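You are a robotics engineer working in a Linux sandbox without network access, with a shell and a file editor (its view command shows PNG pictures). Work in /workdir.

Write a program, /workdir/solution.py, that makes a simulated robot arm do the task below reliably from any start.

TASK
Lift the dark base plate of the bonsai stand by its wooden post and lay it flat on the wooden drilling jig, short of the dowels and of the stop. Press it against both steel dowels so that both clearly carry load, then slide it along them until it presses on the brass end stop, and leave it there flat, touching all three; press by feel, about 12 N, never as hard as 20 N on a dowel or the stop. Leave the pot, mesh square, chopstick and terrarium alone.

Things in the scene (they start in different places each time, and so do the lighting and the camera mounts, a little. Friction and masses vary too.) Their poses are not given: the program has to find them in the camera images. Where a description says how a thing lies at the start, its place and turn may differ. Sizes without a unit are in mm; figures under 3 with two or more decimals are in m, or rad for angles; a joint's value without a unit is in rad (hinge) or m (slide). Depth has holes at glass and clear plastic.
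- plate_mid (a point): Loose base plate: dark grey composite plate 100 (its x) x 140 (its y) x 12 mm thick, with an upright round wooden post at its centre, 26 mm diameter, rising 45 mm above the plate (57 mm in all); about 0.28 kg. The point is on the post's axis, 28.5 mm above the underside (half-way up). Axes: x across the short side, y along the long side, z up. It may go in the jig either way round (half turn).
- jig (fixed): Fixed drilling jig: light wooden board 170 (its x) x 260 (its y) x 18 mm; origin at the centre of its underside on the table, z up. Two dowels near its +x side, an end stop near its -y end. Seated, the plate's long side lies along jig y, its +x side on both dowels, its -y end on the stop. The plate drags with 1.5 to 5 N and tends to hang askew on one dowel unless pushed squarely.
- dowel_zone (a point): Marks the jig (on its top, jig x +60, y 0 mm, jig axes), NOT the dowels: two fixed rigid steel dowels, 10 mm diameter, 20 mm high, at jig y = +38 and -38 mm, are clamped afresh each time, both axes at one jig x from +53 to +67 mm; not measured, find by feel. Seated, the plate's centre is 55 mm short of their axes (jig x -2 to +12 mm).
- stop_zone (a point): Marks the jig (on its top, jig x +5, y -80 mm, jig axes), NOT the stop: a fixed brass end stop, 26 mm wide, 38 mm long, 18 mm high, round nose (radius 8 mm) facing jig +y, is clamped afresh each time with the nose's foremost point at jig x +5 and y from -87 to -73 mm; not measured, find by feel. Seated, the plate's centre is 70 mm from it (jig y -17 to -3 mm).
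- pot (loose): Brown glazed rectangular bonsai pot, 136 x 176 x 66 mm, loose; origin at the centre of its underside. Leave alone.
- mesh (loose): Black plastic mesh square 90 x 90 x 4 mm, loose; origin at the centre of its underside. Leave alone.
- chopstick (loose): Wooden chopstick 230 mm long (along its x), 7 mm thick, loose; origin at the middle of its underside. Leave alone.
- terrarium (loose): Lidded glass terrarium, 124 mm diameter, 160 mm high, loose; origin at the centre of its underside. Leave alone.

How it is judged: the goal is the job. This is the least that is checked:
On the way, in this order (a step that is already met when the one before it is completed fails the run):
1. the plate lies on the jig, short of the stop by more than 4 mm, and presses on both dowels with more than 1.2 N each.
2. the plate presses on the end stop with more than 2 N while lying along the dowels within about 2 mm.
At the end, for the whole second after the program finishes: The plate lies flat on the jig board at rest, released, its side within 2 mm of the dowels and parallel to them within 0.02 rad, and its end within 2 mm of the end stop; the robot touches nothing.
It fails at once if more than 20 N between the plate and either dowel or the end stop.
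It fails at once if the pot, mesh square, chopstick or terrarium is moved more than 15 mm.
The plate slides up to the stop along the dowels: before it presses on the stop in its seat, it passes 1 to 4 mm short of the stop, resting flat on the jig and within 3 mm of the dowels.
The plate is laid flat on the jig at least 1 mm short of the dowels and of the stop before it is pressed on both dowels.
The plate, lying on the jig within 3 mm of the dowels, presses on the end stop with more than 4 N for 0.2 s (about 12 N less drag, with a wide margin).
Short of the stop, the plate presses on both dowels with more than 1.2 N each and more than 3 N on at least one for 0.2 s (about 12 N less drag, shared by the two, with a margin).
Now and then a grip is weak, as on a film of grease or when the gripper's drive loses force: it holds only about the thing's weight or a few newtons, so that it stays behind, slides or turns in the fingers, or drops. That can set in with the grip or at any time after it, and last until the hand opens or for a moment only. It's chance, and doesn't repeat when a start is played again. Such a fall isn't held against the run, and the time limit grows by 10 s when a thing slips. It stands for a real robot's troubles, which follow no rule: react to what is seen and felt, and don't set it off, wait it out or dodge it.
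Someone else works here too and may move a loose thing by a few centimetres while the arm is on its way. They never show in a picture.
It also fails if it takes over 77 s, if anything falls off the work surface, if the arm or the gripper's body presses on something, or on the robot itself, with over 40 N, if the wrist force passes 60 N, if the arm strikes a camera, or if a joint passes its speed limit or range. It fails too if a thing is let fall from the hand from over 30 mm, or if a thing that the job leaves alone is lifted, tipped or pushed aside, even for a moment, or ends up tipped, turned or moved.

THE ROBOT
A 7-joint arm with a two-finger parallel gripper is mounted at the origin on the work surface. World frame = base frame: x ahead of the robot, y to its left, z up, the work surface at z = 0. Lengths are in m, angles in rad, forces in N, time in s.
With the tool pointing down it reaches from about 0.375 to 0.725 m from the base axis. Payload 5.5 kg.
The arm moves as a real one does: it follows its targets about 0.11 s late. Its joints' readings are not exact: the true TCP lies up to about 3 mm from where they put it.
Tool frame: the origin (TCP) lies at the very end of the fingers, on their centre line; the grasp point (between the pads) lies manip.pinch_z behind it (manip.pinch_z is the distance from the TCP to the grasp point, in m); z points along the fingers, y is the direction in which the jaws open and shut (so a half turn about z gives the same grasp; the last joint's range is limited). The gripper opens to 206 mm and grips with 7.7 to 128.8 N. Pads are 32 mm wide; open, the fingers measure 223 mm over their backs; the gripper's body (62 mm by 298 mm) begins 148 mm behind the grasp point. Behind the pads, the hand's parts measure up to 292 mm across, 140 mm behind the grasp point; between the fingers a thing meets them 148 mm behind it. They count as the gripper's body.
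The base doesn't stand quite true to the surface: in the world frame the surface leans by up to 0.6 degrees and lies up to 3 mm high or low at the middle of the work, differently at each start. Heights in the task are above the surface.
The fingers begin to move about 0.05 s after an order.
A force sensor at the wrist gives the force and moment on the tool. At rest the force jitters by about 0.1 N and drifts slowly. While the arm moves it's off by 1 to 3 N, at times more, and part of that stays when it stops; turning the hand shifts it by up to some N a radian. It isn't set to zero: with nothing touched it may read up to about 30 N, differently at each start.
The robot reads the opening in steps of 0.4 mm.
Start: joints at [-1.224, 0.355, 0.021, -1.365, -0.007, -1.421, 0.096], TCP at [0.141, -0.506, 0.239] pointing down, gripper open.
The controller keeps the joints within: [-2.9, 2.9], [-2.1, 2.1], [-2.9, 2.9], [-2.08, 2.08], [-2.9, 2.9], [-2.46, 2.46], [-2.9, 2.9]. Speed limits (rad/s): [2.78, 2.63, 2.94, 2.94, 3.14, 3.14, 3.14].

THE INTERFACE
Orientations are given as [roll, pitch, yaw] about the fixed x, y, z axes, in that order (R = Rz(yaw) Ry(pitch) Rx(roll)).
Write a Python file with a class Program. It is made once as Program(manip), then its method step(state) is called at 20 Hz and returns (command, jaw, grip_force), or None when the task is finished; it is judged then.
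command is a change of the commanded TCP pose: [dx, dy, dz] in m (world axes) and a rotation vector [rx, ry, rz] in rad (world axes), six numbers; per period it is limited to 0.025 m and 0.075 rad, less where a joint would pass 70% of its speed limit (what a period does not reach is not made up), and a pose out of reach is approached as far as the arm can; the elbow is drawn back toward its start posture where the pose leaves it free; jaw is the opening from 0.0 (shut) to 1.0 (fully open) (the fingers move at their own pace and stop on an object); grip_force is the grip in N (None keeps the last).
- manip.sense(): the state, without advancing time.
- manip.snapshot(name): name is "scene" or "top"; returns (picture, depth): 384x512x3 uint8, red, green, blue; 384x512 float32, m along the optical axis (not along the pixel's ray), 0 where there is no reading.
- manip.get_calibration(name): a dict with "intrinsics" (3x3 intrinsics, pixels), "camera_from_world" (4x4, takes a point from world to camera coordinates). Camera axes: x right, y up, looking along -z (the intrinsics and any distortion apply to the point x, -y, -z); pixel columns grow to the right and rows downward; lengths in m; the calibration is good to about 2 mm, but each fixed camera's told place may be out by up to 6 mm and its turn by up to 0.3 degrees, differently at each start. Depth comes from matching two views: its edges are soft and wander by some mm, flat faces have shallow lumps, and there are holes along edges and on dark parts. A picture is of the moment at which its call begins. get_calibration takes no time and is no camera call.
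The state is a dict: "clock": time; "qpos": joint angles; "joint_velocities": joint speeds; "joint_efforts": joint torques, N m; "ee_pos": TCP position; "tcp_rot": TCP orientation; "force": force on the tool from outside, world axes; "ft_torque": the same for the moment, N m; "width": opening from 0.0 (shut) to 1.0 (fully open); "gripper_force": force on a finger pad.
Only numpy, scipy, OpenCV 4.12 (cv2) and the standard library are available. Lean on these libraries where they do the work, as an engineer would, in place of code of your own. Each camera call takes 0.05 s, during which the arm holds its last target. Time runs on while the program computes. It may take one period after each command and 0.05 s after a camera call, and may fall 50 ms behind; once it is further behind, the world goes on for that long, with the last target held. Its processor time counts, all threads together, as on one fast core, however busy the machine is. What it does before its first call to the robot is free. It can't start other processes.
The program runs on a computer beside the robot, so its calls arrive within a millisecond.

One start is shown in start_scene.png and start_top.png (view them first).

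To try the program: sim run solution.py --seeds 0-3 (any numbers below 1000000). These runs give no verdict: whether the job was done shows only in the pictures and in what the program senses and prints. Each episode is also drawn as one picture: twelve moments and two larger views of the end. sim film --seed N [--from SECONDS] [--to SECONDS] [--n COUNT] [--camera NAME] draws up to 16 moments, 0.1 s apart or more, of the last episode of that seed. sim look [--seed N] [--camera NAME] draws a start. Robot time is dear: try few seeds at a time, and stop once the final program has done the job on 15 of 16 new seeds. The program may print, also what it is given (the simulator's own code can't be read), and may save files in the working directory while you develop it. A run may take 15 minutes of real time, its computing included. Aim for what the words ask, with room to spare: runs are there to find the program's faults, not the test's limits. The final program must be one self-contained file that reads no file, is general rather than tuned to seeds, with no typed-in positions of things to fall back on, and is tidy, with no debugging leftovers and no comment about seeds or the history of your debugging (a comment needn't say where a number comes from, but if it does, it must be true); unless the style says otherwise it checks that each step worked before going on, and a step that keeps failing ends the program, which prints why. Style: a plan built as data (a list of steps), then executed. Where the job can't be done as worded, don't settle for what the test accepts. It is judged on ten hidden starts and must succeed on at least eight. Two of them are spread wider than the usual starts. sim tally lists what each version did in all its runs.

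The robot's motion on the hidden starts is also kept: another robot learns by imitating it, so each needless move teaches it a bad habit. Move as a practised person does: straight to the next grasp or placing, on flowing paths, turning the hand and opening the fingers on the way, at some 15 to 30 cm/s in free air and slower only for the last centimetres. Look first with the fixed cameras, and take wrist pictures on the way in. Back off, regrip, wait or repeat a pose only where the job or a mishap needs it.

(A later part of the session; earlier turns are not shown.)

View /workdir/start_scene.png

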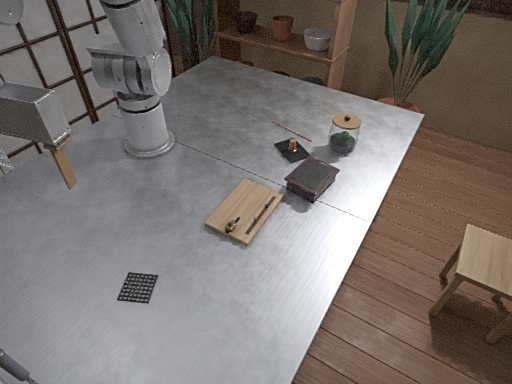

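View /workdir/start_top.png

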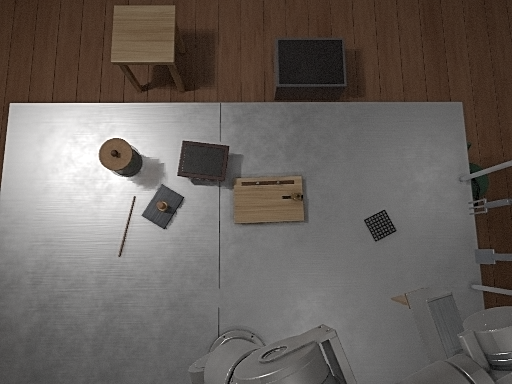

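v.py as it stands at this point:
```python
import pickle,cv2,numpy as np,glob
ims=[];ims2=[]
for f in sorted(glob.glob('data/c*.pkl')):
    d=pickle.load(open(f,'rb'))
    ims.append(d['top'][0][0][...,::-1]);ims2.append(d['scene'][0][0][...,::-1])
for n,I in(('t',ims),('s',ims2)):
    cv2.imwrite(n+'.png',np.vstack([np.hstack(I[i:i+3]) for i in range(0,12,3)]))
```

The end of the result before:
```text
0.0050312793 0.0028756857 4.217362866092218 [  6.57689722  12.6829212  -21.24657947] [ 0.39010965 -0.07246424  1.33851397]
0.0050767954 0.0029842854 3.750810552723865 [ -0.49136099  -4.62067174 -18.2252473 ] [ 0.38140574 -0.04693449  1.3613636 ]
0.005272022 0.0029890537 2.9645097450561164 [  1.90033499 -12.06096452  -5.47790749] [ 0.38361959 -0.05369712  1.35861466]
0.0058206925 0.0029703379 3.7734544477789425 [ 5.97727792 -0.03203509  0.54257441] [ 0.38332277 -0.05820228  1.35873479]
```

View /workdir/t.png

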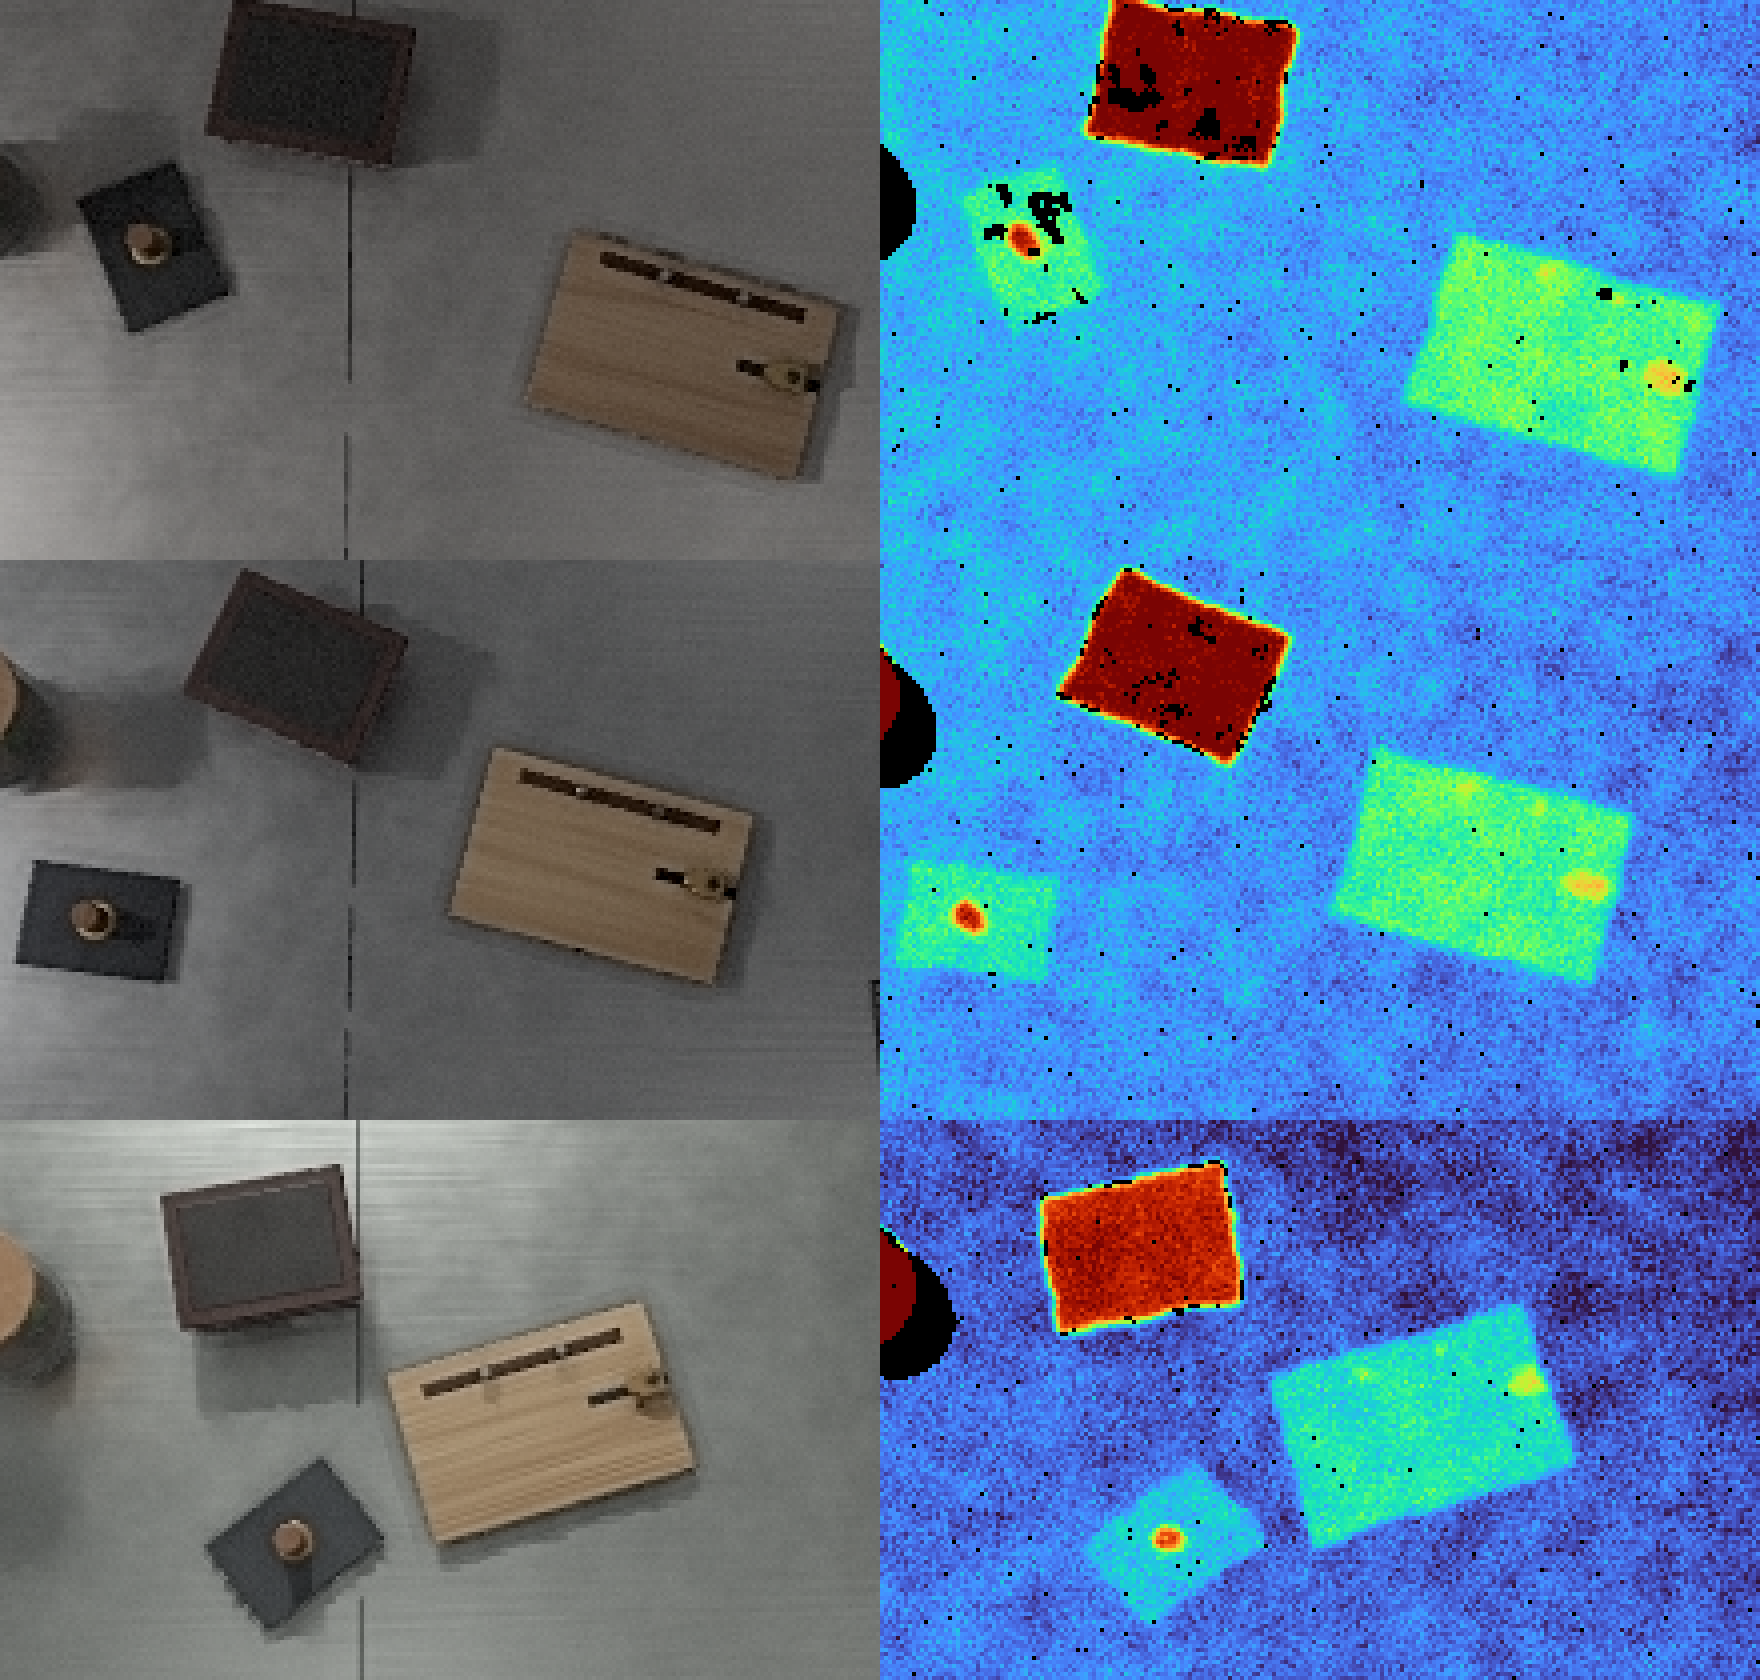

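```bash
cd /workdir; cat > vis.py <<'E'
import cv2
import numpy as np
from scipy.optimize import least_squares
from scipy.spatial.transform import Rotation

cv2.setNumThreads(1)

PLATE = np.array([0.100, 0.140, 0.012])
JIG = np.array([0.170, 0.260, 0.018])
POST_RADIUS, POST_TOP = 0.013, 0.057
CELL = 0.004
WORK_CENTRE, WORK_HALF = np.array([0.5, 0.0]), np.array([0.40, 0.66])


def rot2(a):
    return np.array([[np.cos(a), -np.sin(a)], [np.sin(a), np.cos(a)]])


def wrap(a, period=2 * np.pi):
    return (a + period / 2) % period - period / 2


def in_box(xy, pose, half):
    return np.all(np.abs((xy - pose[:2]) @ rot2(pose[2])) < half, axis=-1)


class Camera:
    """A fixed camera. Heights are taken above the table plane as this camera sees it."""

    def __init__(self, manip, name):
        self.manip, self.name = manip, name
        calibration = manip.get_calibration(name)
        self.K, self.T = calibration["intrinsics"], calibration["camera_from_world"]
        self.origin = -self.T[:3, :3].T @ self.T[:3, 3]
        v, u = np.mgrid[:384, :512]
        rays = np.stack([(u - self.K[0, 2]) / self.K[0, 0], (self.K[1, 2] - v) / self.K[1, 1], -np.ones(u.shape)], -1)
        self.rays = (rays @ self.T[:3, :3]).astype(np.float32)
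        self.plane = None

    def shoot(self):
        picture, self.depth = self.manip.snapshot(self.name)
        self.log_rgb = np.log(picture.astype(np.float32) + 8)
        valid = self.depth > 0
        points = self.rays[valid] * self.depth[valid, None] + self.origin.astype(np.float32)
        points = points[(np.abs(points[:, 0] - WORK_CENTRE[0]) < WORK_HALF[0])
                        & (np.abs(points[:, 1] - WORK_CENTRE[1]) < WORK_HALF[1]) & (points[:, 2] > -0.04)]
        if self.plane is None:
            self.plane = fit_plane(points[points[:, 2] < 0.04][::5], 0.003)
        points[:, 2] -= self.table_z(points[:, :2])
        self.points = points

    def table_z(self, xy):
        return xy @ self.plane[:2] + self.plane[2]

    def project(self, xy, height):
        world = np.concatenate([xy, (self.table_z(xy) + height)[..., None]], -1)
        p = world @ self.T[:3, :3].T + self.T[:3, 3]
        return (self.K[0, 2] - self.K[0, 0] * p[..., 0] / p[..., 2],
                self.K[1, 2] + self.K[1, 1] * p[..., 1] / p[..., 2], -p[..., 2])

    def sample(self, image, xy, height, mode=cv2.INTER_LINEAR):
        u, v, _ = self.project(xy, height)
        return cv2.remap(image, u.astype(np.float32), v.astype(np.float32), mode)

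    def hidden(self, xy, height):
        depth = self.sample(self.depth, xy, height, cv2.INTER_NEAREST)
        return (depth > 0) & (depth < self.project(xy, height)[2] - 0.03)


def fit_plane(points, scale):
    A = np.c_[points[:, :2], np.ones(len(points))].astype(float)
    z = points[:, 2].astype(float)
    return least_squares(lambda p: A @ p - z, [0, 0, np.median(z)], jac=lambda p: A.copy(), loss="cauchy", f_scale=scale).x


def rasterise(xy, values, centre, half):
    """Mean of the values in each cell of a grid round `centre`; 0 where nothing was seen."""
    shape = np.round(2 * half / CELL).astype(int) + 1
    ij = np.round((xy - centre + half) / CELL).astype(int)
    inside = np.all((ij >= 0) & (ij < shape), axis=1)
    flat = np.ravel_multi_index(ij[inside].T, shape)
    total, count = (cv2.GaussianBlur(np.bincount(flat, w, shape.prod()).reshape(shape).astype(np.float32), (3, 3), 0.7)
                    for w in (values[inside], None))
    return total / np.maximum(count, 0.2)


def match_box(raised, size, centre, half, step, bonus=0.0):
    """Pose and score (1 is perfect) of the raised rectangle with low ground round it."""
    rim = 0.016
    n = int(np.hypot(*(size[:2] / 2 + rim)) / CELL)
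    grid = np.moveaxis(np.mgrid[-n:n + 1, -n:n + 1], 0, -1) * CELL
    best = (-np.inf, None)
    for yaw in np.arange(0, np.pi, step):
        outside = (np.abs(grid @ rot2(yaw)) - size[:2] / 2).max(-1)
        inner, ring = outside < 0, (outside >= 0) & (outside < rim)
        kernel = (inner / inner.sum() - ring / ring.sum()).astype(np.float32) / 2
        score = cv2.filter2D(raised, -1, kernel, borderType=cv2.BORDER_CONSTANT) + bonus
        ij = np.unravel_index(score.argmax(), score.shape)
        if score[ij] > best[0]:
            best = (score[ij], np.r_[centre - half + np.array(ij) * CELL, yaw])
    return best[1], best[0]


def fit_outline(camera, feature, pose, size, base):
    """Fit a box's silhouette to the places where `feature` rises outward. Returns pose and share of edge found."""
    along = np.linspace(-0.88, 0.88, 20)
    normals = np.repeat([[1., 0], [-1, 0], [0, 1], [0, -1]], len(along), axis=0)
    rim = (normals + np.abs(normals[:, ::-1]) * np.tile(along, 4)[:, None]) * size[:2] / 2
    for reach in (10, 5):
        R = rot2(pose[2])
        edge, out = pose[:2] + rim @ R.T, normals @ R.T
        side_seen = np.sum((camera.origin[:2] - edge) * out, axis=1) > 0
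        height = np.where(side_seen, base, base + size[2])[:, None]
        offsets = np.arange(-reach - 2, reach + 3) * 0.001
        xy = edge[:, None] + out[:, None] * offsets[:, None]
        profile = camera.sample(feature, xy, height, cv2.INTER_CUBIC)
        rise = profile[:, 4:] - profile[:, :-4]
        peak = rise.max(axis=1)
        good = (peak > 0.05) & ~camera.hidden(xy, height).any(axis=1)
        if good.sum() < 20:
            return pose, 0.0
        weight = np.maximum(rise[good] - 0.6 * peak[good, None], 0)
        found = edge[good] + out[good] * (weight @ offsets[2:-2] / weight.sum(axis=1))[:, None]
        guess = pose

        def misfit(p):
            gaps = np.sum(((found - p[:2]) @ rot2(p[2]) - rim[good]) * normals[good], axis=1)
            return np.r_[gaps, (p - guess) * [0.2, 0.2, 0.01]]

        fit = least_squares(misfit, pose, loss="soft_l1", f_scale=0.0007, x_scale=[1, 1, 15], max_nfev=12)
        pose = fit.x
    return pose, np.sum(np.abs(fit.fun[:-3]) < 0.002) / len(rim)


def find_jig(camera, guess=None):
    woodiness = camera.log_rgb[..., 0] - camera.log_rgb[..., 2]
    if guess is None:
        h = camera.points[:, 2]
        board = np.clip((0.009 - np.abs(h - JIG[2])) / 0.004, -1, 1)
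        guess, score = match_box(rasterise(camera.points[:, :2], board, WORK_CENTRE, WORK_HALF), JIG, WORK_CENTRE, WORK_HALF, 0.06)
        if score < 0.5:
            return None
    pose, share = fit_outline(camera, -woodiness, guess, JIG, 0.0)
    print('  jig',share,end='')
    if share < 0.4:
        return None
    local = (camera.points[:, :2] - pose[:2]) @ rot2(pose[2])
    stop_heights = [camera.points[np.all(np.abs(local * s - [0.005, -0.1]) < [0.012, 0.016], axis=1), 2].mean() for s in (1, -1)]
    print(np.round(stop_heights,3),end='')
    pose[2] = wrap(pose[2] + np.pi * np.argmax(stop_heights))
    return pose


def find_plate(camera, jig, centre, half):
    points = camera.points[np.all(np.abs(camera.points[:, :2] - centre) < half, axis=1)]
    xy = points[:, :2]
    h = points[:, 2] - JIG[2] * in_box(xy, jig, JIG[:2] / 2)
    low = h < 0.045
    raised = rasterise(xy[low], np.clip((h[low] - 0.006) / 0.004, -1, 1), centre, half)
    post = rasterise(xy, ((h > 0.03) & (h < 0.08)).astype(float), centre, half)
    bonus = 0.3 * np.maximum(cv2.blur(post, (5, 5)) - cv2.blur(post, (21, 21)), 0)
    pose, score = match_box(raised, PLATE, centre, half, 0.08, bonus)
    base = JIG[2] * in_box(pose[:2], jig, JIG[:2] / 2)
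    fine, share = fit_outline(camera, camera.log_rgb.mean(axis=2), pose, PLATE, base)
    return pose, score, fine, share
E
cat > t1.py <<'E'
import pickle,glob,time
from vis import *
np.set_printoptions(precision=4,suppress=True,linewidth=200)
class M:
    def __init__(s,d): s.d=d;s.i=0
    def get_calibration(s,n): return s.d[n+'_c']
    def snapshot(s,n): return s.d[n][s.i]
tiles=[]
for f in sorted(glob.glob('data/c*.pkl')):
    m=M(pickle.load(open(f,'rb')));print(f)
    cams=[Camera(m,n) for n in('top','scene')]
    for c in cams:
      for m.i in range(2):
        t=time.process_time();c.shoot();t1=time.process_time()
        j=find_jig(c);t2=time.process_time()
        if j is None: print('NOJIG');continue
        p=find_plate(c,j,WORK_CENTRE,WORK_HALF);t3=time.process_time()
        find_plate(c,j,p[0][:2],np.array([.16,.16]));t4=time.process_time()
        print(c.name[:3],c.plane,j,p[0],'%.2f'%p[1],p[2],'%.2f'%p[3],np.diff([t,t1,t2,t3,t4]).round(3))
E
OMP_NUM_THREADS=1 python3 t1.py
```

```text
data/c00.pkl
  jig 0.4[0.018 0.033]top [-0.0005  0.0072  0.0069] [ 0.5468 -0.2441 -0.287 ] [0.656 0.26  2.   ] 0.97 [0.6537 0.2579 1.9742] 0.88 [0.016 0.204 0.204 0.067]
  jig 0.525[0.019 0.033]top [-0.0005  0.0072  0.0069] [ 0.5473 -0.2449 -0.2938] [0.652 0.26  2.   ] 0.97 [0.6536 0.2577 1.9731] 0.84 [0.013 0.237 0.188 0.056]
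  jig 0.425[0.019 0.03 ]sce [-0.0048  0.0092  0.0183] [ 0.5402 -0.2486 -0.3044] [0.644 0.256 1.92 ] 0.78 [0.6487 0.2541 1.9613] 0.60 [0.016 0.243 0.212 0.065]
  jig 0.5125[0.019 0.029]sce [-0.0048  0.0092  0.0183] [ 0.54   -0.2486 -0.302 ] [0.644 0.26  2.   ] 0.76 [0.6486 0.254  1.967 ] 0.54 [0.01  0.198 0.213 0.06 ]
data/c01.pkl
  jig 0.3375NOJIG
  jig 0.4[0.017 0.034]top [0.0048 0.0074 0.0018] [ 0.602  -0.1668 -0.246 ] [0.54  0.316 3.04 ] 0.97 [0.5369 0.3109 3.0249] 0.97 [0.01  0.199 0.199 0.067]
  jig 0.925[0.017 0.032]sce [ 0.0023  0.0125 -0.0027] [ 0.5877 -0.1648 -0.2562] [0.524 0.32  0.   ] 0.84 [ 0.5273  0.3197 -0.1   ] 0.44 [0.016 0.228 0.192 0.052]
  jig 0.8875[0.017 0.032]sce [ 0.0023  0.0125 -0.0027] [ 0.5879 -0.165  -0.2562] [0.524 0.32  0.   ] 0.85 [ 0.5269  0.3195 -0.0935] 0.41 [0.011 0.228 0.205 0.053]
data/c02.pkl
  jig 0.3625NOJIG
  jig 0.3875NOJIG
  jig 0.6375[0.033 0.017]sce [-0.0073  0.0027  0.006 ] [ 0.5951 -0.103   0.2754] [0.488 0.132 0.64 ] 0.88 [0.4889 0.1289 0.6412] 0.68 [0.022 0.236 0.199 0.057]
  jig 0.6625[0.032 0.017]sce [-0.0073  0.0027  0.006 ] [ 0.5946 -0.1032  0.2815] [0.484 0.136 0.64 ] 0.90 [0.4888 0.1291 0.6446] 0.65 [0.009 0.248 0.216 0.052]
data/c03.pkl
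  jig 0.2875NOJIG
  jig 0.275NOJIG
  jig 0.7[0.036 0.017]sce [ 0.0114  0.0013 -0.0131] [ 0.5206 -0.1616  0.0498] [0.556 0.152 2.48 ] 0.86 [0.557  0.147  2.4951] 0.45 [0.017 0.24  0.209 0.062]
  jig 0.7375[0.036 0.018]sce [ 0.0114  0.0013 -0.0131] [ 0.5205 -0.161   0.0502] [0.556 0.152 2.48 ] 0.88 [0.5572 0.1475 2.4928] 0.51 [0.011 0.225 0.21  0.061]
data/c04.pkl
  jig 0.6125[0.018 0.034]top [-0.0077 -0.0024  0.0039] [ 0.6059 -0.2452 -0.252 ] [0.5   0.172 0.96 ] 0.98 [0.4991 0.168  0.9331] 0.89 [0.02  0.205 0.176 0.048]
  jig 0.6[0.018 0.034]top [-0.0077 -0.0024  0.0039] [ 0.6059 -0.2451 -0.2496] [0.5   0.172 0.96 ] 0.97 [0.499  0.1679 0.937 ] 0.86 [0.009 0.185 0.158 0.049]
  jig 0.875[0.02  0.035]sce [-0.0088 -0.001   0.0122] [ 0.6048 -0.2424 -0.2506] [0.492 0.172 0.88 ] 0.85 [0.4947 0.1692 0.9498] 0.70 [0.014 0.17  0.164 0.049]
  jig 0.9375[0.019 0.034]sce [-0.0088 -0.001   0.0122] [ 0.605  -0.2421 -0.2499] [0.492 0.172 0.96 ] 0.84 [0.495  0.169  0.9518] 0.80 [0.009 0.216 0.201 0.051]
data/c05.pkl
  jig 0.375NOJIG
  jig 0.35NOJIG
  jig 0.225NOJIG
  jig 0.2375NOJIG
data/c06.pkl
  jig 0.7375[0.018 0.031]top [-0.0064 -0.0024  0.0085] [ 0.5984 -0.1009 -0.0715] [0.552 0.224 2.16 ] 0.98 [0.5535 0.2212 2.1807] 0.94 [0.019 0.225 0.218 0.051]
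  jig 0.6625[0.016 0.028]top [-0.0064 -0.0024  0.0085] [ 0.5986 -0.1011 -0.0713] [0.552 0.224 2.16 ] 0.96 [0.5534 0.2214 2.1794] 0.94 [0.011 0.209 0.207 0.072]
  jig 0.4625[0.013 0.034]sce [-0.005   0.0023  0.0082] [ 0.5965 -0.0941 -0.073 ] [0.556 0.224 2.16 ] 0.86 [0.5568 0.2219 2.1678] 0.66 [0.017 0.247 0.196 0.051]
  jig 0.475[0.015 0.035]sce [-0.005   0.0023  0.0082] [ 0.5964 -0.0944 -0.0739] [0.552 0.228 2.16 ] 0.82 [0.5568 0.2218 2.1661] 0.68 [0.011 0.23  0.2   0.054]
data/c07.pkl
  jig 0.2375NOJIG
  jig 0.3125NOJIG
  jig 0.55[0.018 0.035]sce [0.0014 0.0092 0.0037] [ 0.5789 -0.2116 -0.1729] [0.4   0.144 2.4  ] 0.88 [0.4035 0.1436 2.4087] 0.59 [0.019 0.237 0.191 0.056]
  jig 0.6[0.017 0.034]sce [0.0014 0.0092 0.0037] [ 0.5791 -0.2118 -0.169 ] [0.404 0.144 2.4  ] 0.87 [0.4039 0.1436 2.4164] 0.55 [0.008 0.22  0.209 0.051]
data/c08.pkl
  jig 0.4625[0.034 0.017]top [-0.0035 -0.0007  0.0042] [ 0.6126 -0.0516  0.1985] [0.532 0.26  0.32 ] 1.01 [0.5348 0.2563 0.336 ] 0.91 [0.02  0.204 0.191 0.068]
  jig 0.525[0.033 0.015]top [-0.0035 -0.0007  0.0042] [ 0.6119 -0.0529  0.2032] [0.532 0.26  0.32 ] 0.99 [0.5348 0.2562 0.3346] 0.90 [0.01  0.232 0.213 0.053]
  jig 0.4375[0.033 0.017]sce [-0.0007 -0.0039 -0.0061] [ 0.6202 -0.0463  0.1672] [0.536 0.26  0.32 ] 0.89 [0.5402 0.2568 0.3386] 0.49 [0.014 0.199 0.192 0.058]
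  jig 0.4[0.032 0.017]sce [-0.0007 -0.0039 -0.0061] [ 0.6206 -0.0465  0.168 ] [0.536 0.26  0.32 ] 0.88 [0.5402 0.2567 0.3373] 0.55 [0.01  0.21  0.186 0.054]
data/c09.pkl
  jig 0.3375NOJIG
  jig 0.375NOJIG
  jig 0.4625[0.034 0.016]sce [-0.005   0.001   0.0061] [ 0.6404 -0.1328  0.1763] [0.488 0.312 0.88 ] 0.77 [0.4868 0.3118 0.9198] 0.51 [0.014 0.203 0.171 0.05 ]
  jig 0.5[0.035 0.018]sce [-0.005   0.001   0.0061] [ 0.6395 -0.1332  0.1774] [0.488 0.316 0.88 ] 0.81 [0.4872 0.3121 0.9222] 0.46 [0.008 0.195 0.176 0.052]
data/c10.pkl
  jig 0.475[0.018 0.034]top [ 0.     -0.0044 -0.0016] [ 0.3709 -0.2452 -0.2885] [0.456 0.28  1.92 ] 0.97 [0.453  0.2747 1.9218] 0.86 [0.014 0.199 0.192 0.053]
  jig 0.425[0.018 0.034]top [ 0.     -0.0044 -0.0016] [ 0.3715 -0.2449 -0.2856] [0.456 0.276 1.92 ] 1.01 [0.453  0.2746 1.9226] 0.88 [0.01  0.21  0.182 0.055]
  jig 0.4[0.017 0.035]sce [ 0.0006 -0.004  -0.0063] [ 0.3677 -0.2406 -0.2916] [0.452 0.276 1.92 ] 0.77 [0.4528 0.2742 1.9295] 0.56 [0.014 0.201 0.175 0.056]
  jig 0.35NOJIG
data/c11.pkl
  jig 0.7875[0.016 0.031]top [-0.0086  0.0077  0.0082] [ 0.5093 -0.2977 -0.2116] [0.56  0.316 2.4  ] 0.99 [0.5607 0.3119 2.3432] 0.85 [0.018 0.235 0.195 0.054]
  jig 0.75[0.017 0.032]top [-0.0086  0.0077  0.0082] [ 0.5088 -0.2977 -0.2137] [0.56  0.316 2.4  ] 0.92 [0.5606 0.3122 2.3404] 0.88 [0.011 0.218 0.19  0.063]
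  jig 0.9375[0.017 0.031]sce [-0.0042  0.0057  0.0054] [ 0.5096 -0.2906 -0.2109] [0.564 0.316 2.32 ] 0.74 [0.5618 0.3188 2.3514] 0.68 [0.017 0.245 0.196 0.06 ]
  jig 0.9375[0.016 0.031]sce [-0.0042  0.0057  0.0054] [ 0.5095 -0.2906 -0.2079] [0.564 0.316 2.32 ] 0.72 [0.5618 0.3189 2.3506] 0.62 [0.009 0.211 0.172 0.049]
```

```bash
cd /workdir; cat > t2.py <<'E'
import pickle,glob,time
from vis import *
class M:
    def __init__(s,d): s.d=d;s.i=0
    def get_calibration(s,n): return s.d[n+'_c']
    def snapshot(s,n): return s.d[n][s.i]
rows=[]
for k,j in ((3,[.5206,-.1616,.05]),(2,[.595,-.103,.275]),(7,[.579,-.2116,-.17])):
    m=M(pickle.load(open('data/c%02d.pkl'%k,'rb')));r=[]
    for n in('top','scene'):
        c=Camera(m,n);c.shoot();j=np.array(j)
        g=np.moveaxis(np.mgrid[-120:121,-165:166],0,-1)*.001
        xy=j[:2]+g@rot2(j[2]).T
        im=c.sample(m.d[n][0][0],xy,0.018,cv2.INTER_CUBIC)[...,::-1].copy()
        w=c.sample(c.log_rgb[...,0]-c.log_rgb[...,2],xy,.018,cv2.INTER_CUBIC)
        w=cv2.cvtColor(np.clip(w*300+40,0,255).astype(np.uint8),cv2.COLOR_GRAY2BGR)
        for I in(im,w):
            for y in (35,205):
                for x in (35,295): cv2.drawMarker(I,(x,y),(0,255,0),cv2.MARKER_CROSS,14)
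        r+=[im,w]
    rows.append(np.hstack(r))
cv2.imwrite('t.png',cv2.resize(np.vstack(rows),None,fx=1.4,fy=1.4))
E
python3 t2.py
```

View /workdir/t.png

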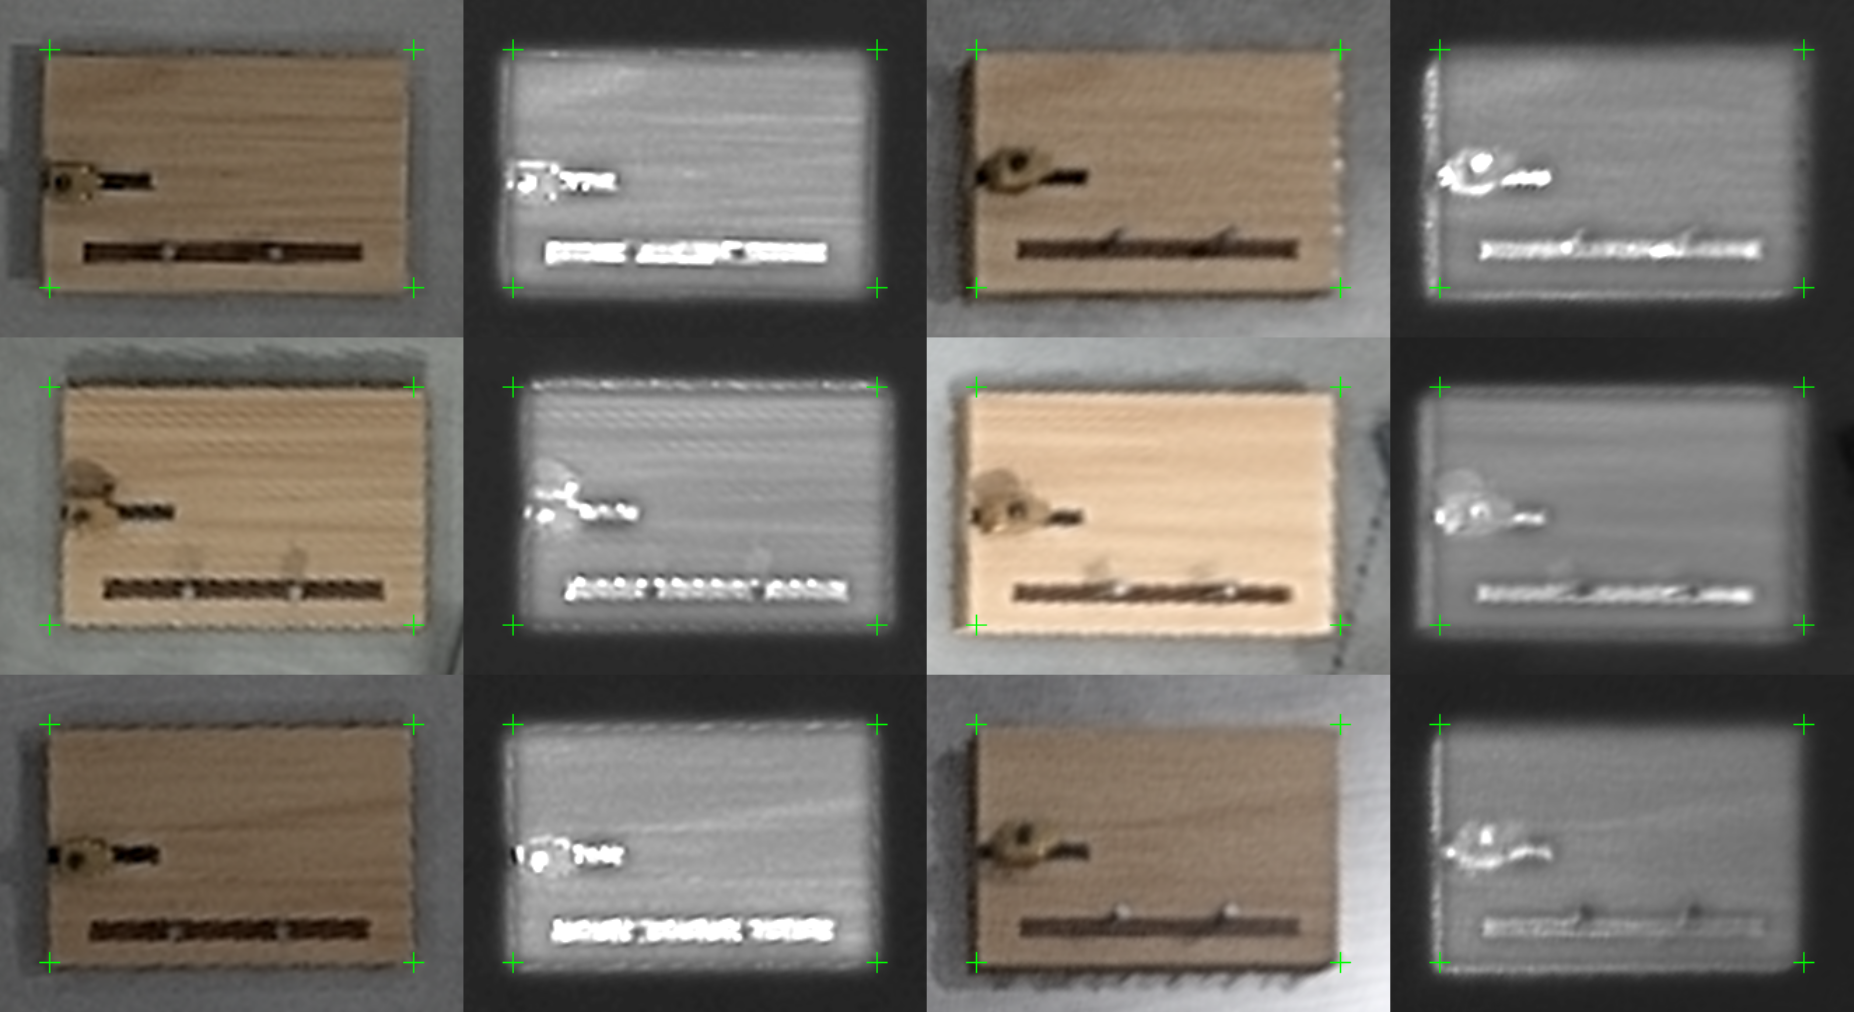

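```bash
cd /workdir; python3 - <<'E'
s=open('vis.py').read()
s=s.replace("self.log_rgb = np.log(picture.astype(np.float32) + 8)","""red, green, blue = cv2.split(picture.astype(np.float32))
        self.lightness = np.log(0.3 * red + 0.59 * green + 0.11 * blue + 15)
        self.greyness = (blue - red) / 50""")
s=s.replace("    woodiness = camera.log_rgb[..., 0] - camera.log_rgb[..., 2]\n","").replace("-woodiness","camera.greyness").replace("camera.log_rgb.mean(axis=2)","camera.lightness")
s=s.replace("np.where(side_seen, base, base + size[2])","(base + size[2] * np.where(side_seen, 0.3, 1.0))").replace("f_scale=0.0007","f_scale=0.0015").replace("(10, 5)","(12, 8)").replace("< 0.002) /","< 0.003) /")
open('vis.py','w').write(s)
E
OMP_NUM_THREADS=1 python3 t1.py | cut -c1-160
```

```text
data/c00.pkl
  jig 0.975[0.018 0.033]top [-0.0005  0.0072  0.0069] [ 0.5465 -0.2428 -0.2919] [0.656 0.26  2.   ] 0.97 [0.6533 0.2577 1.9707] 0.91 [0.024 0.184 0.155 0.044]
  jig 0.975[0.019 0.034]top [-0.0005  0.0072  0.0069] [ 0.5465 -0.2428 -0.2919] [0.652 0.26  2.   ] 0.97 [0.6533 0.2576 1.9726] 0.95 [0.01  0.179 0.162 0.044]
  jig 0.9875[0.019 0.031]sce [-0.0048  0.0092  0.0183] [ 0.5414 -0.2479 -0.2937] [0.644 0.256 1.92 ] 0.78 [0.6497 0.2513 1.9749] 0.85 [0.014 0.18  0.158 0.042]
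  jig 0.95[0.019 0.03 ]sce [-0.0048  0.0092  0.0183] [ 0.5412 -0.2479 -0.2945] [0.644 0.26  2.   ] 0.76 [0.6497 0.2514 1.9791] 0.82 [0.01  0.168 0.151 0.043]
data/c01.pkl
  jig 0.975[0.017 0.034]top [0.0048 0.0074 0.0018] [ 0.5999 -0.1694 -0.2463] [0.54  0.312 3.04 ] 0.98 [0.5368 0.3104 3.0263] 1.00 [0.015 0.177 0.163 0.043]
  jig 0.9875[0.017 0.034]top [0.0048 0.0074 0.0018] [ 0.5999 -0.1694 -0.2458] [0.54  0.316 3.04 ] 0.97 [0.5368 0.3105 3.0237] 1.00 [0.009 0.174 0.157 0.046]
  jig 1.0[0.016 0.031]sce [ 0.0023  0.0125 -0.0027] [ 0.5902 -0.1645 -0.2472] [0.524 0.32  0.   ] 0.84 [ 0.5287  0.3159 -0.0999] 0.86 [0.016 0.179 0.165 0.046]
  jig 1.0[0.017 0.031]sce [ 0.0023  0.0125 -0.0027] [ 0.5902 -0.1646 -0.2458] [0.524 0.32  0.   ] 0.85 [ 0.5286  0.3158 -0.0977] 0.84 [0.009 0.178 0.155 0.045]
data/c02.pkl
  jig 1.0[0.03  0.019]top [-0.0097  0.0045  0.0047] [ 0.5937 -0.0943  0.2701] [0.484 0.144 0.64 ] 0.95 [0.4809 0.1413 0.6484] 0.93 [0.017 0.187 0.163 0.047]
  jig 1.0[0.029 0.018]top [-0.0097  0.0045  0.0047] [ 0.5937 -0.0942  0.2701] [0.484 0.144 0.64 ] 0.98 [0.4809 0.1412 0.6465] 0.89 [0.009 0.186 0.16  0.045]
  jig 1.0[0.035 0.018]sce [-0.0073  0.0027  0.006 ] [ 0.6004 -0.1057  0.2697] [0.488 0.132 0.64 ] 0.88 [0.4904 0.1267 0.6461] 0.90 [0.014 0.175 0.149 0.042]
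  jig 1.0[0.033 0.018]sce [-0.0073  0.0027  0.006 ] [ 0.6004 -0.1059  0.2703] [0.484 0.136 0.64 ] 0.90 [0.4904 0.1268 0.6456] 0.90 [0.008 0.161 0.142 0.039]
data/c03.pkl
  jig 1.0[0.03  0.016]top [ 0.0102 -0.0007 -0.0061] [ 0.5247 -0.1665  0.0481] [0.56  0.144 2.48 ] 0.99 [0.5615 0.142  2.4696] 0.93 [0.016 0.158 0.149 0.045]
  jig 1.0[0.031 0.019]top [ 0.0102 -0.0007 -0.0061] [ 0.5246 -0.1665  0.0493] [0.56  0.144 2.48 ] 1.00 [0.5615 0.142  2.4689] 0.96 [0.007 0.17  0.152 0.044]
  jig 1.0[0.034 0.017]sce [ 0.0114  0.0013 -0.0131] [ 0.5224 -0.1618  0.053 ] [0.556 0.152 2.48 ] 0.86 [0.5589 0.1452 2.4869] 0.90 [0.013 0.163 0.146 0.042]
  jig 1.0[0.036 0.018]sce [ 0.0114  0.0013 -0.0131] [ 0.5222 -0.1619  0.0528] [0.556 0.152 2.48 ] 0.88 [0.559  0.1453 2.4853] 0.90 [0.009 0.165 0.15  0.043]
data/c04.pkl
  jig 0.975[0.018 0.033]top [-0.0077 -0.0024  0.0039] [ 0.6068 -0.2425 -0.2563] [0.5   0.172 0.96 ] 0.98 [0.4991 0.1677 0.9355] 0.94 [0.019 0.167 0.149 0.042]
  jig 0.9875[0.018 0.033]top [-0.0077 -0.0024  0.0039] [ 0.6067 -0.2426 -0.2547] [0.5   0.172 0.96 ] 0.97 [0.4991 0.1677 0.9411] 0.90 [0.008 0.174 0.156 0.042]
  jig 1.0[0.02  0.034]sce [-0.0088 -0.001   0.0122] [ 0.6063 -0.2417 -0.247 ] [0.492 0.172 0.88 ] 0.85 [0.4965 0.1672 0.9485] 0.88 [0.014 0.175 0.149 0.041]
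  jig 0.9875[0.019 0.033]sce [-0.0088 -0.001   0.0122] [ 0.6064 -0.2418 -0.25  ] [0.492 0.172 0.96 ] 0.84 [0.4961 0.1673 0.9506] 0.93 [0.008 0.157 0.139 0.041]
data/c05.pkl
  jig 1.0[0.016 0.033]top [-0.0006  0.009  -0.0035] [ 0.5238 -0.0546 -0.132 ] [0.464 0.176 1.52 ] 1.01 [0.4639 0.1734 1.5324] 0.99 [0.016 0.179 0.163 0.046]
  jig 0.9875[0.018 0.033]top [-0.0006  0.009  -0.0035] [ 0.5238 -0.0545 -0.1316] [0.464 0.176 1.52 ] 1.00 [0.4639 0.1734 1.5319] 0.99 [0.009 0.178 0.163 0.048]
  jig 0.9875[0.018 0.03 ]sce [-0.003   0.0073  0.0002] [ 0.5225 -0.056  -0.1225] [0.46  0.172 1.6  ] 0.82 [0.4614 0.168  1.5606] 0.72 [0.014 0.179 0.165 0.046]
  jig 1.0[0.018 0.03 ]sce [-0.003   0.0073  0.0002] [ 0.5223 -0.0563 -0.1226] [0.46  0.172 1.52 ] 0.87 [0.4608 0.1681 1.5549] 0.68 [0.009 0.191 0.17  0.047]
data/c06.pkl
  jig 1.0[0.018 0.031]top [-0.0064 -0.0024  0.0085] [ 0.5957 -0.0994 -0.0709] [0.552 0.224 2.16 ] 0.98 [0.5533 0.2211 2.179 ] 1.00 [0.016 0.193 0.163 0.044]
  jig 1.0[0.017 0.03 ]top [-0.0064 -0.0024  0.0085] [ 0.5957 -0.0993 -0.0712] [0.552 0.224 2.16 ] 0.96 [0.5533 0.2211 2.1805] 0.99 [0.009 0.177 0.158 0.046]
  jig 0.8125[0.013 0.034]sce [-0.005   0.0023  0.0082] [ 0.5981 -0.0976 -0.0672] [0.556 0.224 2.16 ] 0.86 [0.5575 0.2203 2.1712] 0.86 [0.014 0.172 0.155 0.043]
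  jig 0.8[0.015 0.033]sce [-0.005   0.0023  0.0082] [ 0.5981 -0.0979 -0.0649] [0.552 0.228 2.16 ] 0.82 [0.5575 0.2203 2.1736] 0.84 [0.009 0.165 0.152 0.043]
data/c07.pkl
  jig 0.975[0.018 0.033]top [ 0.0081  0.0075 -0.0011] [ 0.5814 -0.2135 -0.1606] [0.404 0.14  2.4  ] 1.05 [0.404  0.1396 2.405 ] 0.96 [0.018 0.174 0.159 0.044]
  jig 0.975[0.017 0.032]top [ 0.0081  0.0075 -0.0011] [ 0.5814 -0.2136 -0.1614] [0.404 0.14  2.4  ] 1.01 [0.404  0.1395 2.4054] 0.96 [0.008 0.188 0.152 0.041]
  jig 0.975[0.018 0.034]sce [0.0014 0.0092 0.0037] [ 0.5798 -0.2112 -0.1678] [0.4   0.144 2.4  ] 0.88 [0.4051 0.1417 2.409 ] 0.93 [0.014 0.171 0.156 0.045]
  jig 0.925[0.017 0.034]sce [0.0014 0.0092 0.0037] [ 0.5798 -0.2111 -0.1671] [0.404 0.144 2.4  ] 0.87 [0.4054 0.1417 2.4116] 0.91 [0.008 0.188 0.166 0.048]
data/c08.pkl
  jig 0.975[0.034 0.017]top [-0.0035 -0.0007  0.0042] [ 0.6139 -0.051   0.1713] [0.532 0.26  0.32 ] 1.01 [0.5346 0.2559 0.3347] 1.00 [0.015 0.175 0.153 0.045]
  jig 0.975[0.033 0.016]top [-0.0035 -0.0007  0.0042] [ 0.614  -0.0513  0.1708] [0.532 0.26  0.32 ] 0.99 [0.5346 0.2559 0.335 ] 0.99 [0.008 0.181 0.162 0.047]
  jig 0.825[0.033 0.017]sce [-0.0007 -0.0039 -0.0061] [ 0.6192 -0.0512  0.1744] [0.536 0.26  0.32 ] 0.89 [0.5412 0.2542 0.3368] 0.93 [0.014 0.183 0.152 0.045]
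  jig 0.8[0.033 0.016]sce [-0.0007 -0.0039 -0.0061] [ 0.619  -0.0508  0.1741] [0.536 0.26  0.32 ] 0.88 [0.5412 0.2542 0.3395] 0.94 [0.008 0.172 0.153 0.044]
data/c09.pkl
  jig 0.975[0.034 0.017]top [-0.0059 -0.0037  0.0011] [ 0.653  -0.1341  0.1659] [0.5   0.316 0.96 ] 0.97 [0.4982 0.311  0.912 ] 1.00 [0.016 0.171 0.155 0.045]
  jig 0.9875[0.034 0.019]top [-0.0059 -0.0037  0.0011] [ 0.6529 -0.1339  0.1653] [0.5   0.316 0.96 ] 0.95 [0.4982 0.311  0.9122] 1.00 [0.008 0.163 0.149 0.041]
  jig 0.975[0.034 0.016]sce [-0.005   0.001   0.0061] [ 0.6421 -0.1333  0.1673] [0.488 0.312 0.88 ] 0.77 [0.4892 0.3092 0.9125] 0.79 [0.013 0.168 0.156 0.045]
  jig 1.0[0.034 0.018]sce [-0.005   0.001   0.0061] [ 0.6422 -0.1332  0.1668] [0.488 0.316 0.88 ] 0.81 [0.4893 0.3093 0.9133] 0.81 [0.008 0.177 0.167 0.045]
data/c10.pkl
  jig 0.9875[0.018 0.034]top [ 0.     -0.0044 -0.0016] [ 0.3708 -0.242  -0.2805] [0.456 0.28  1.92 ] 0.97 [0.4528 0.2741 1.9199] 0.86 [0.015 0.184 0.165 0.047]
  jig 0.9875[0.018 0.034]top [ 0.     -0.0044 -0.0016] [ 0.3708 -0.2419 -0.2808] [0.456 0.276 1.92 ] 1.01 [0.4528 0.2741 1.9221] 0.89 [0.009 0.186 0.179 0.047]
  jig 0.9875[0.017 0.033]sce [ 0.0006 -0.004  -0.0063] [ 0.3706 -0.2446 -0.2794] [0.452 0.276 1.92 ] 0.77 [0.4539 0.2715 1.9314] 0.94 [0.014 0.205 0.176 0.05 ]
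  jig 0.9875[0.017 0.033]sce [ 0.0006 -0.004  -0.0063] [ 0.3707 -0.2446 -0.2796] [0.452 0.276 1.92 ] 0.85 [0.454  0.2718 1.926 ] 0.88 [0.01  0.219 0.19  0.058]
data/c11.pkl
  jig 0.975[0.016 0.032]top [-0.0086  0.0077  0.0082] [ 0.5081 -0.2941 -0.2149] [0.56  0.316 2.4  ] 0.99 [0.5608 0.311  2.351 ] 0.78 [0.02  0.21  0.184 0.049]
  jig 0.975[0.017 0.032]top [-0.0086  0.0077  0.0082] [ 0.5082 -0.2941 -0.2143] [0.56  0.316 2.4  ] 0.92 [0.5606 0.3113 2.3445] 0.81 [0.01  0.216 0.185 0.054]
  jig 0.9875[0.017 0.031]sce [-0.0042  0.0057  0.0054] [ 0.5116 -0.2899 -0.2137] [0.564 0.316 2.32 ] 0.74 [0.5634 0.3164 2.3475] 0.93 [0.016 0.198 0.175 0.045]
  jig 1.0[0.015 0.031]sce [-0.0042  0.0057  0.0054] [ 0.5114 -0.2898 -0.2108] [0.564 0.316 2.32 ] 0.72 [0.5635 0.3164 2.3473] 0.91 [0.009 0.243 0.207 0.049]
```

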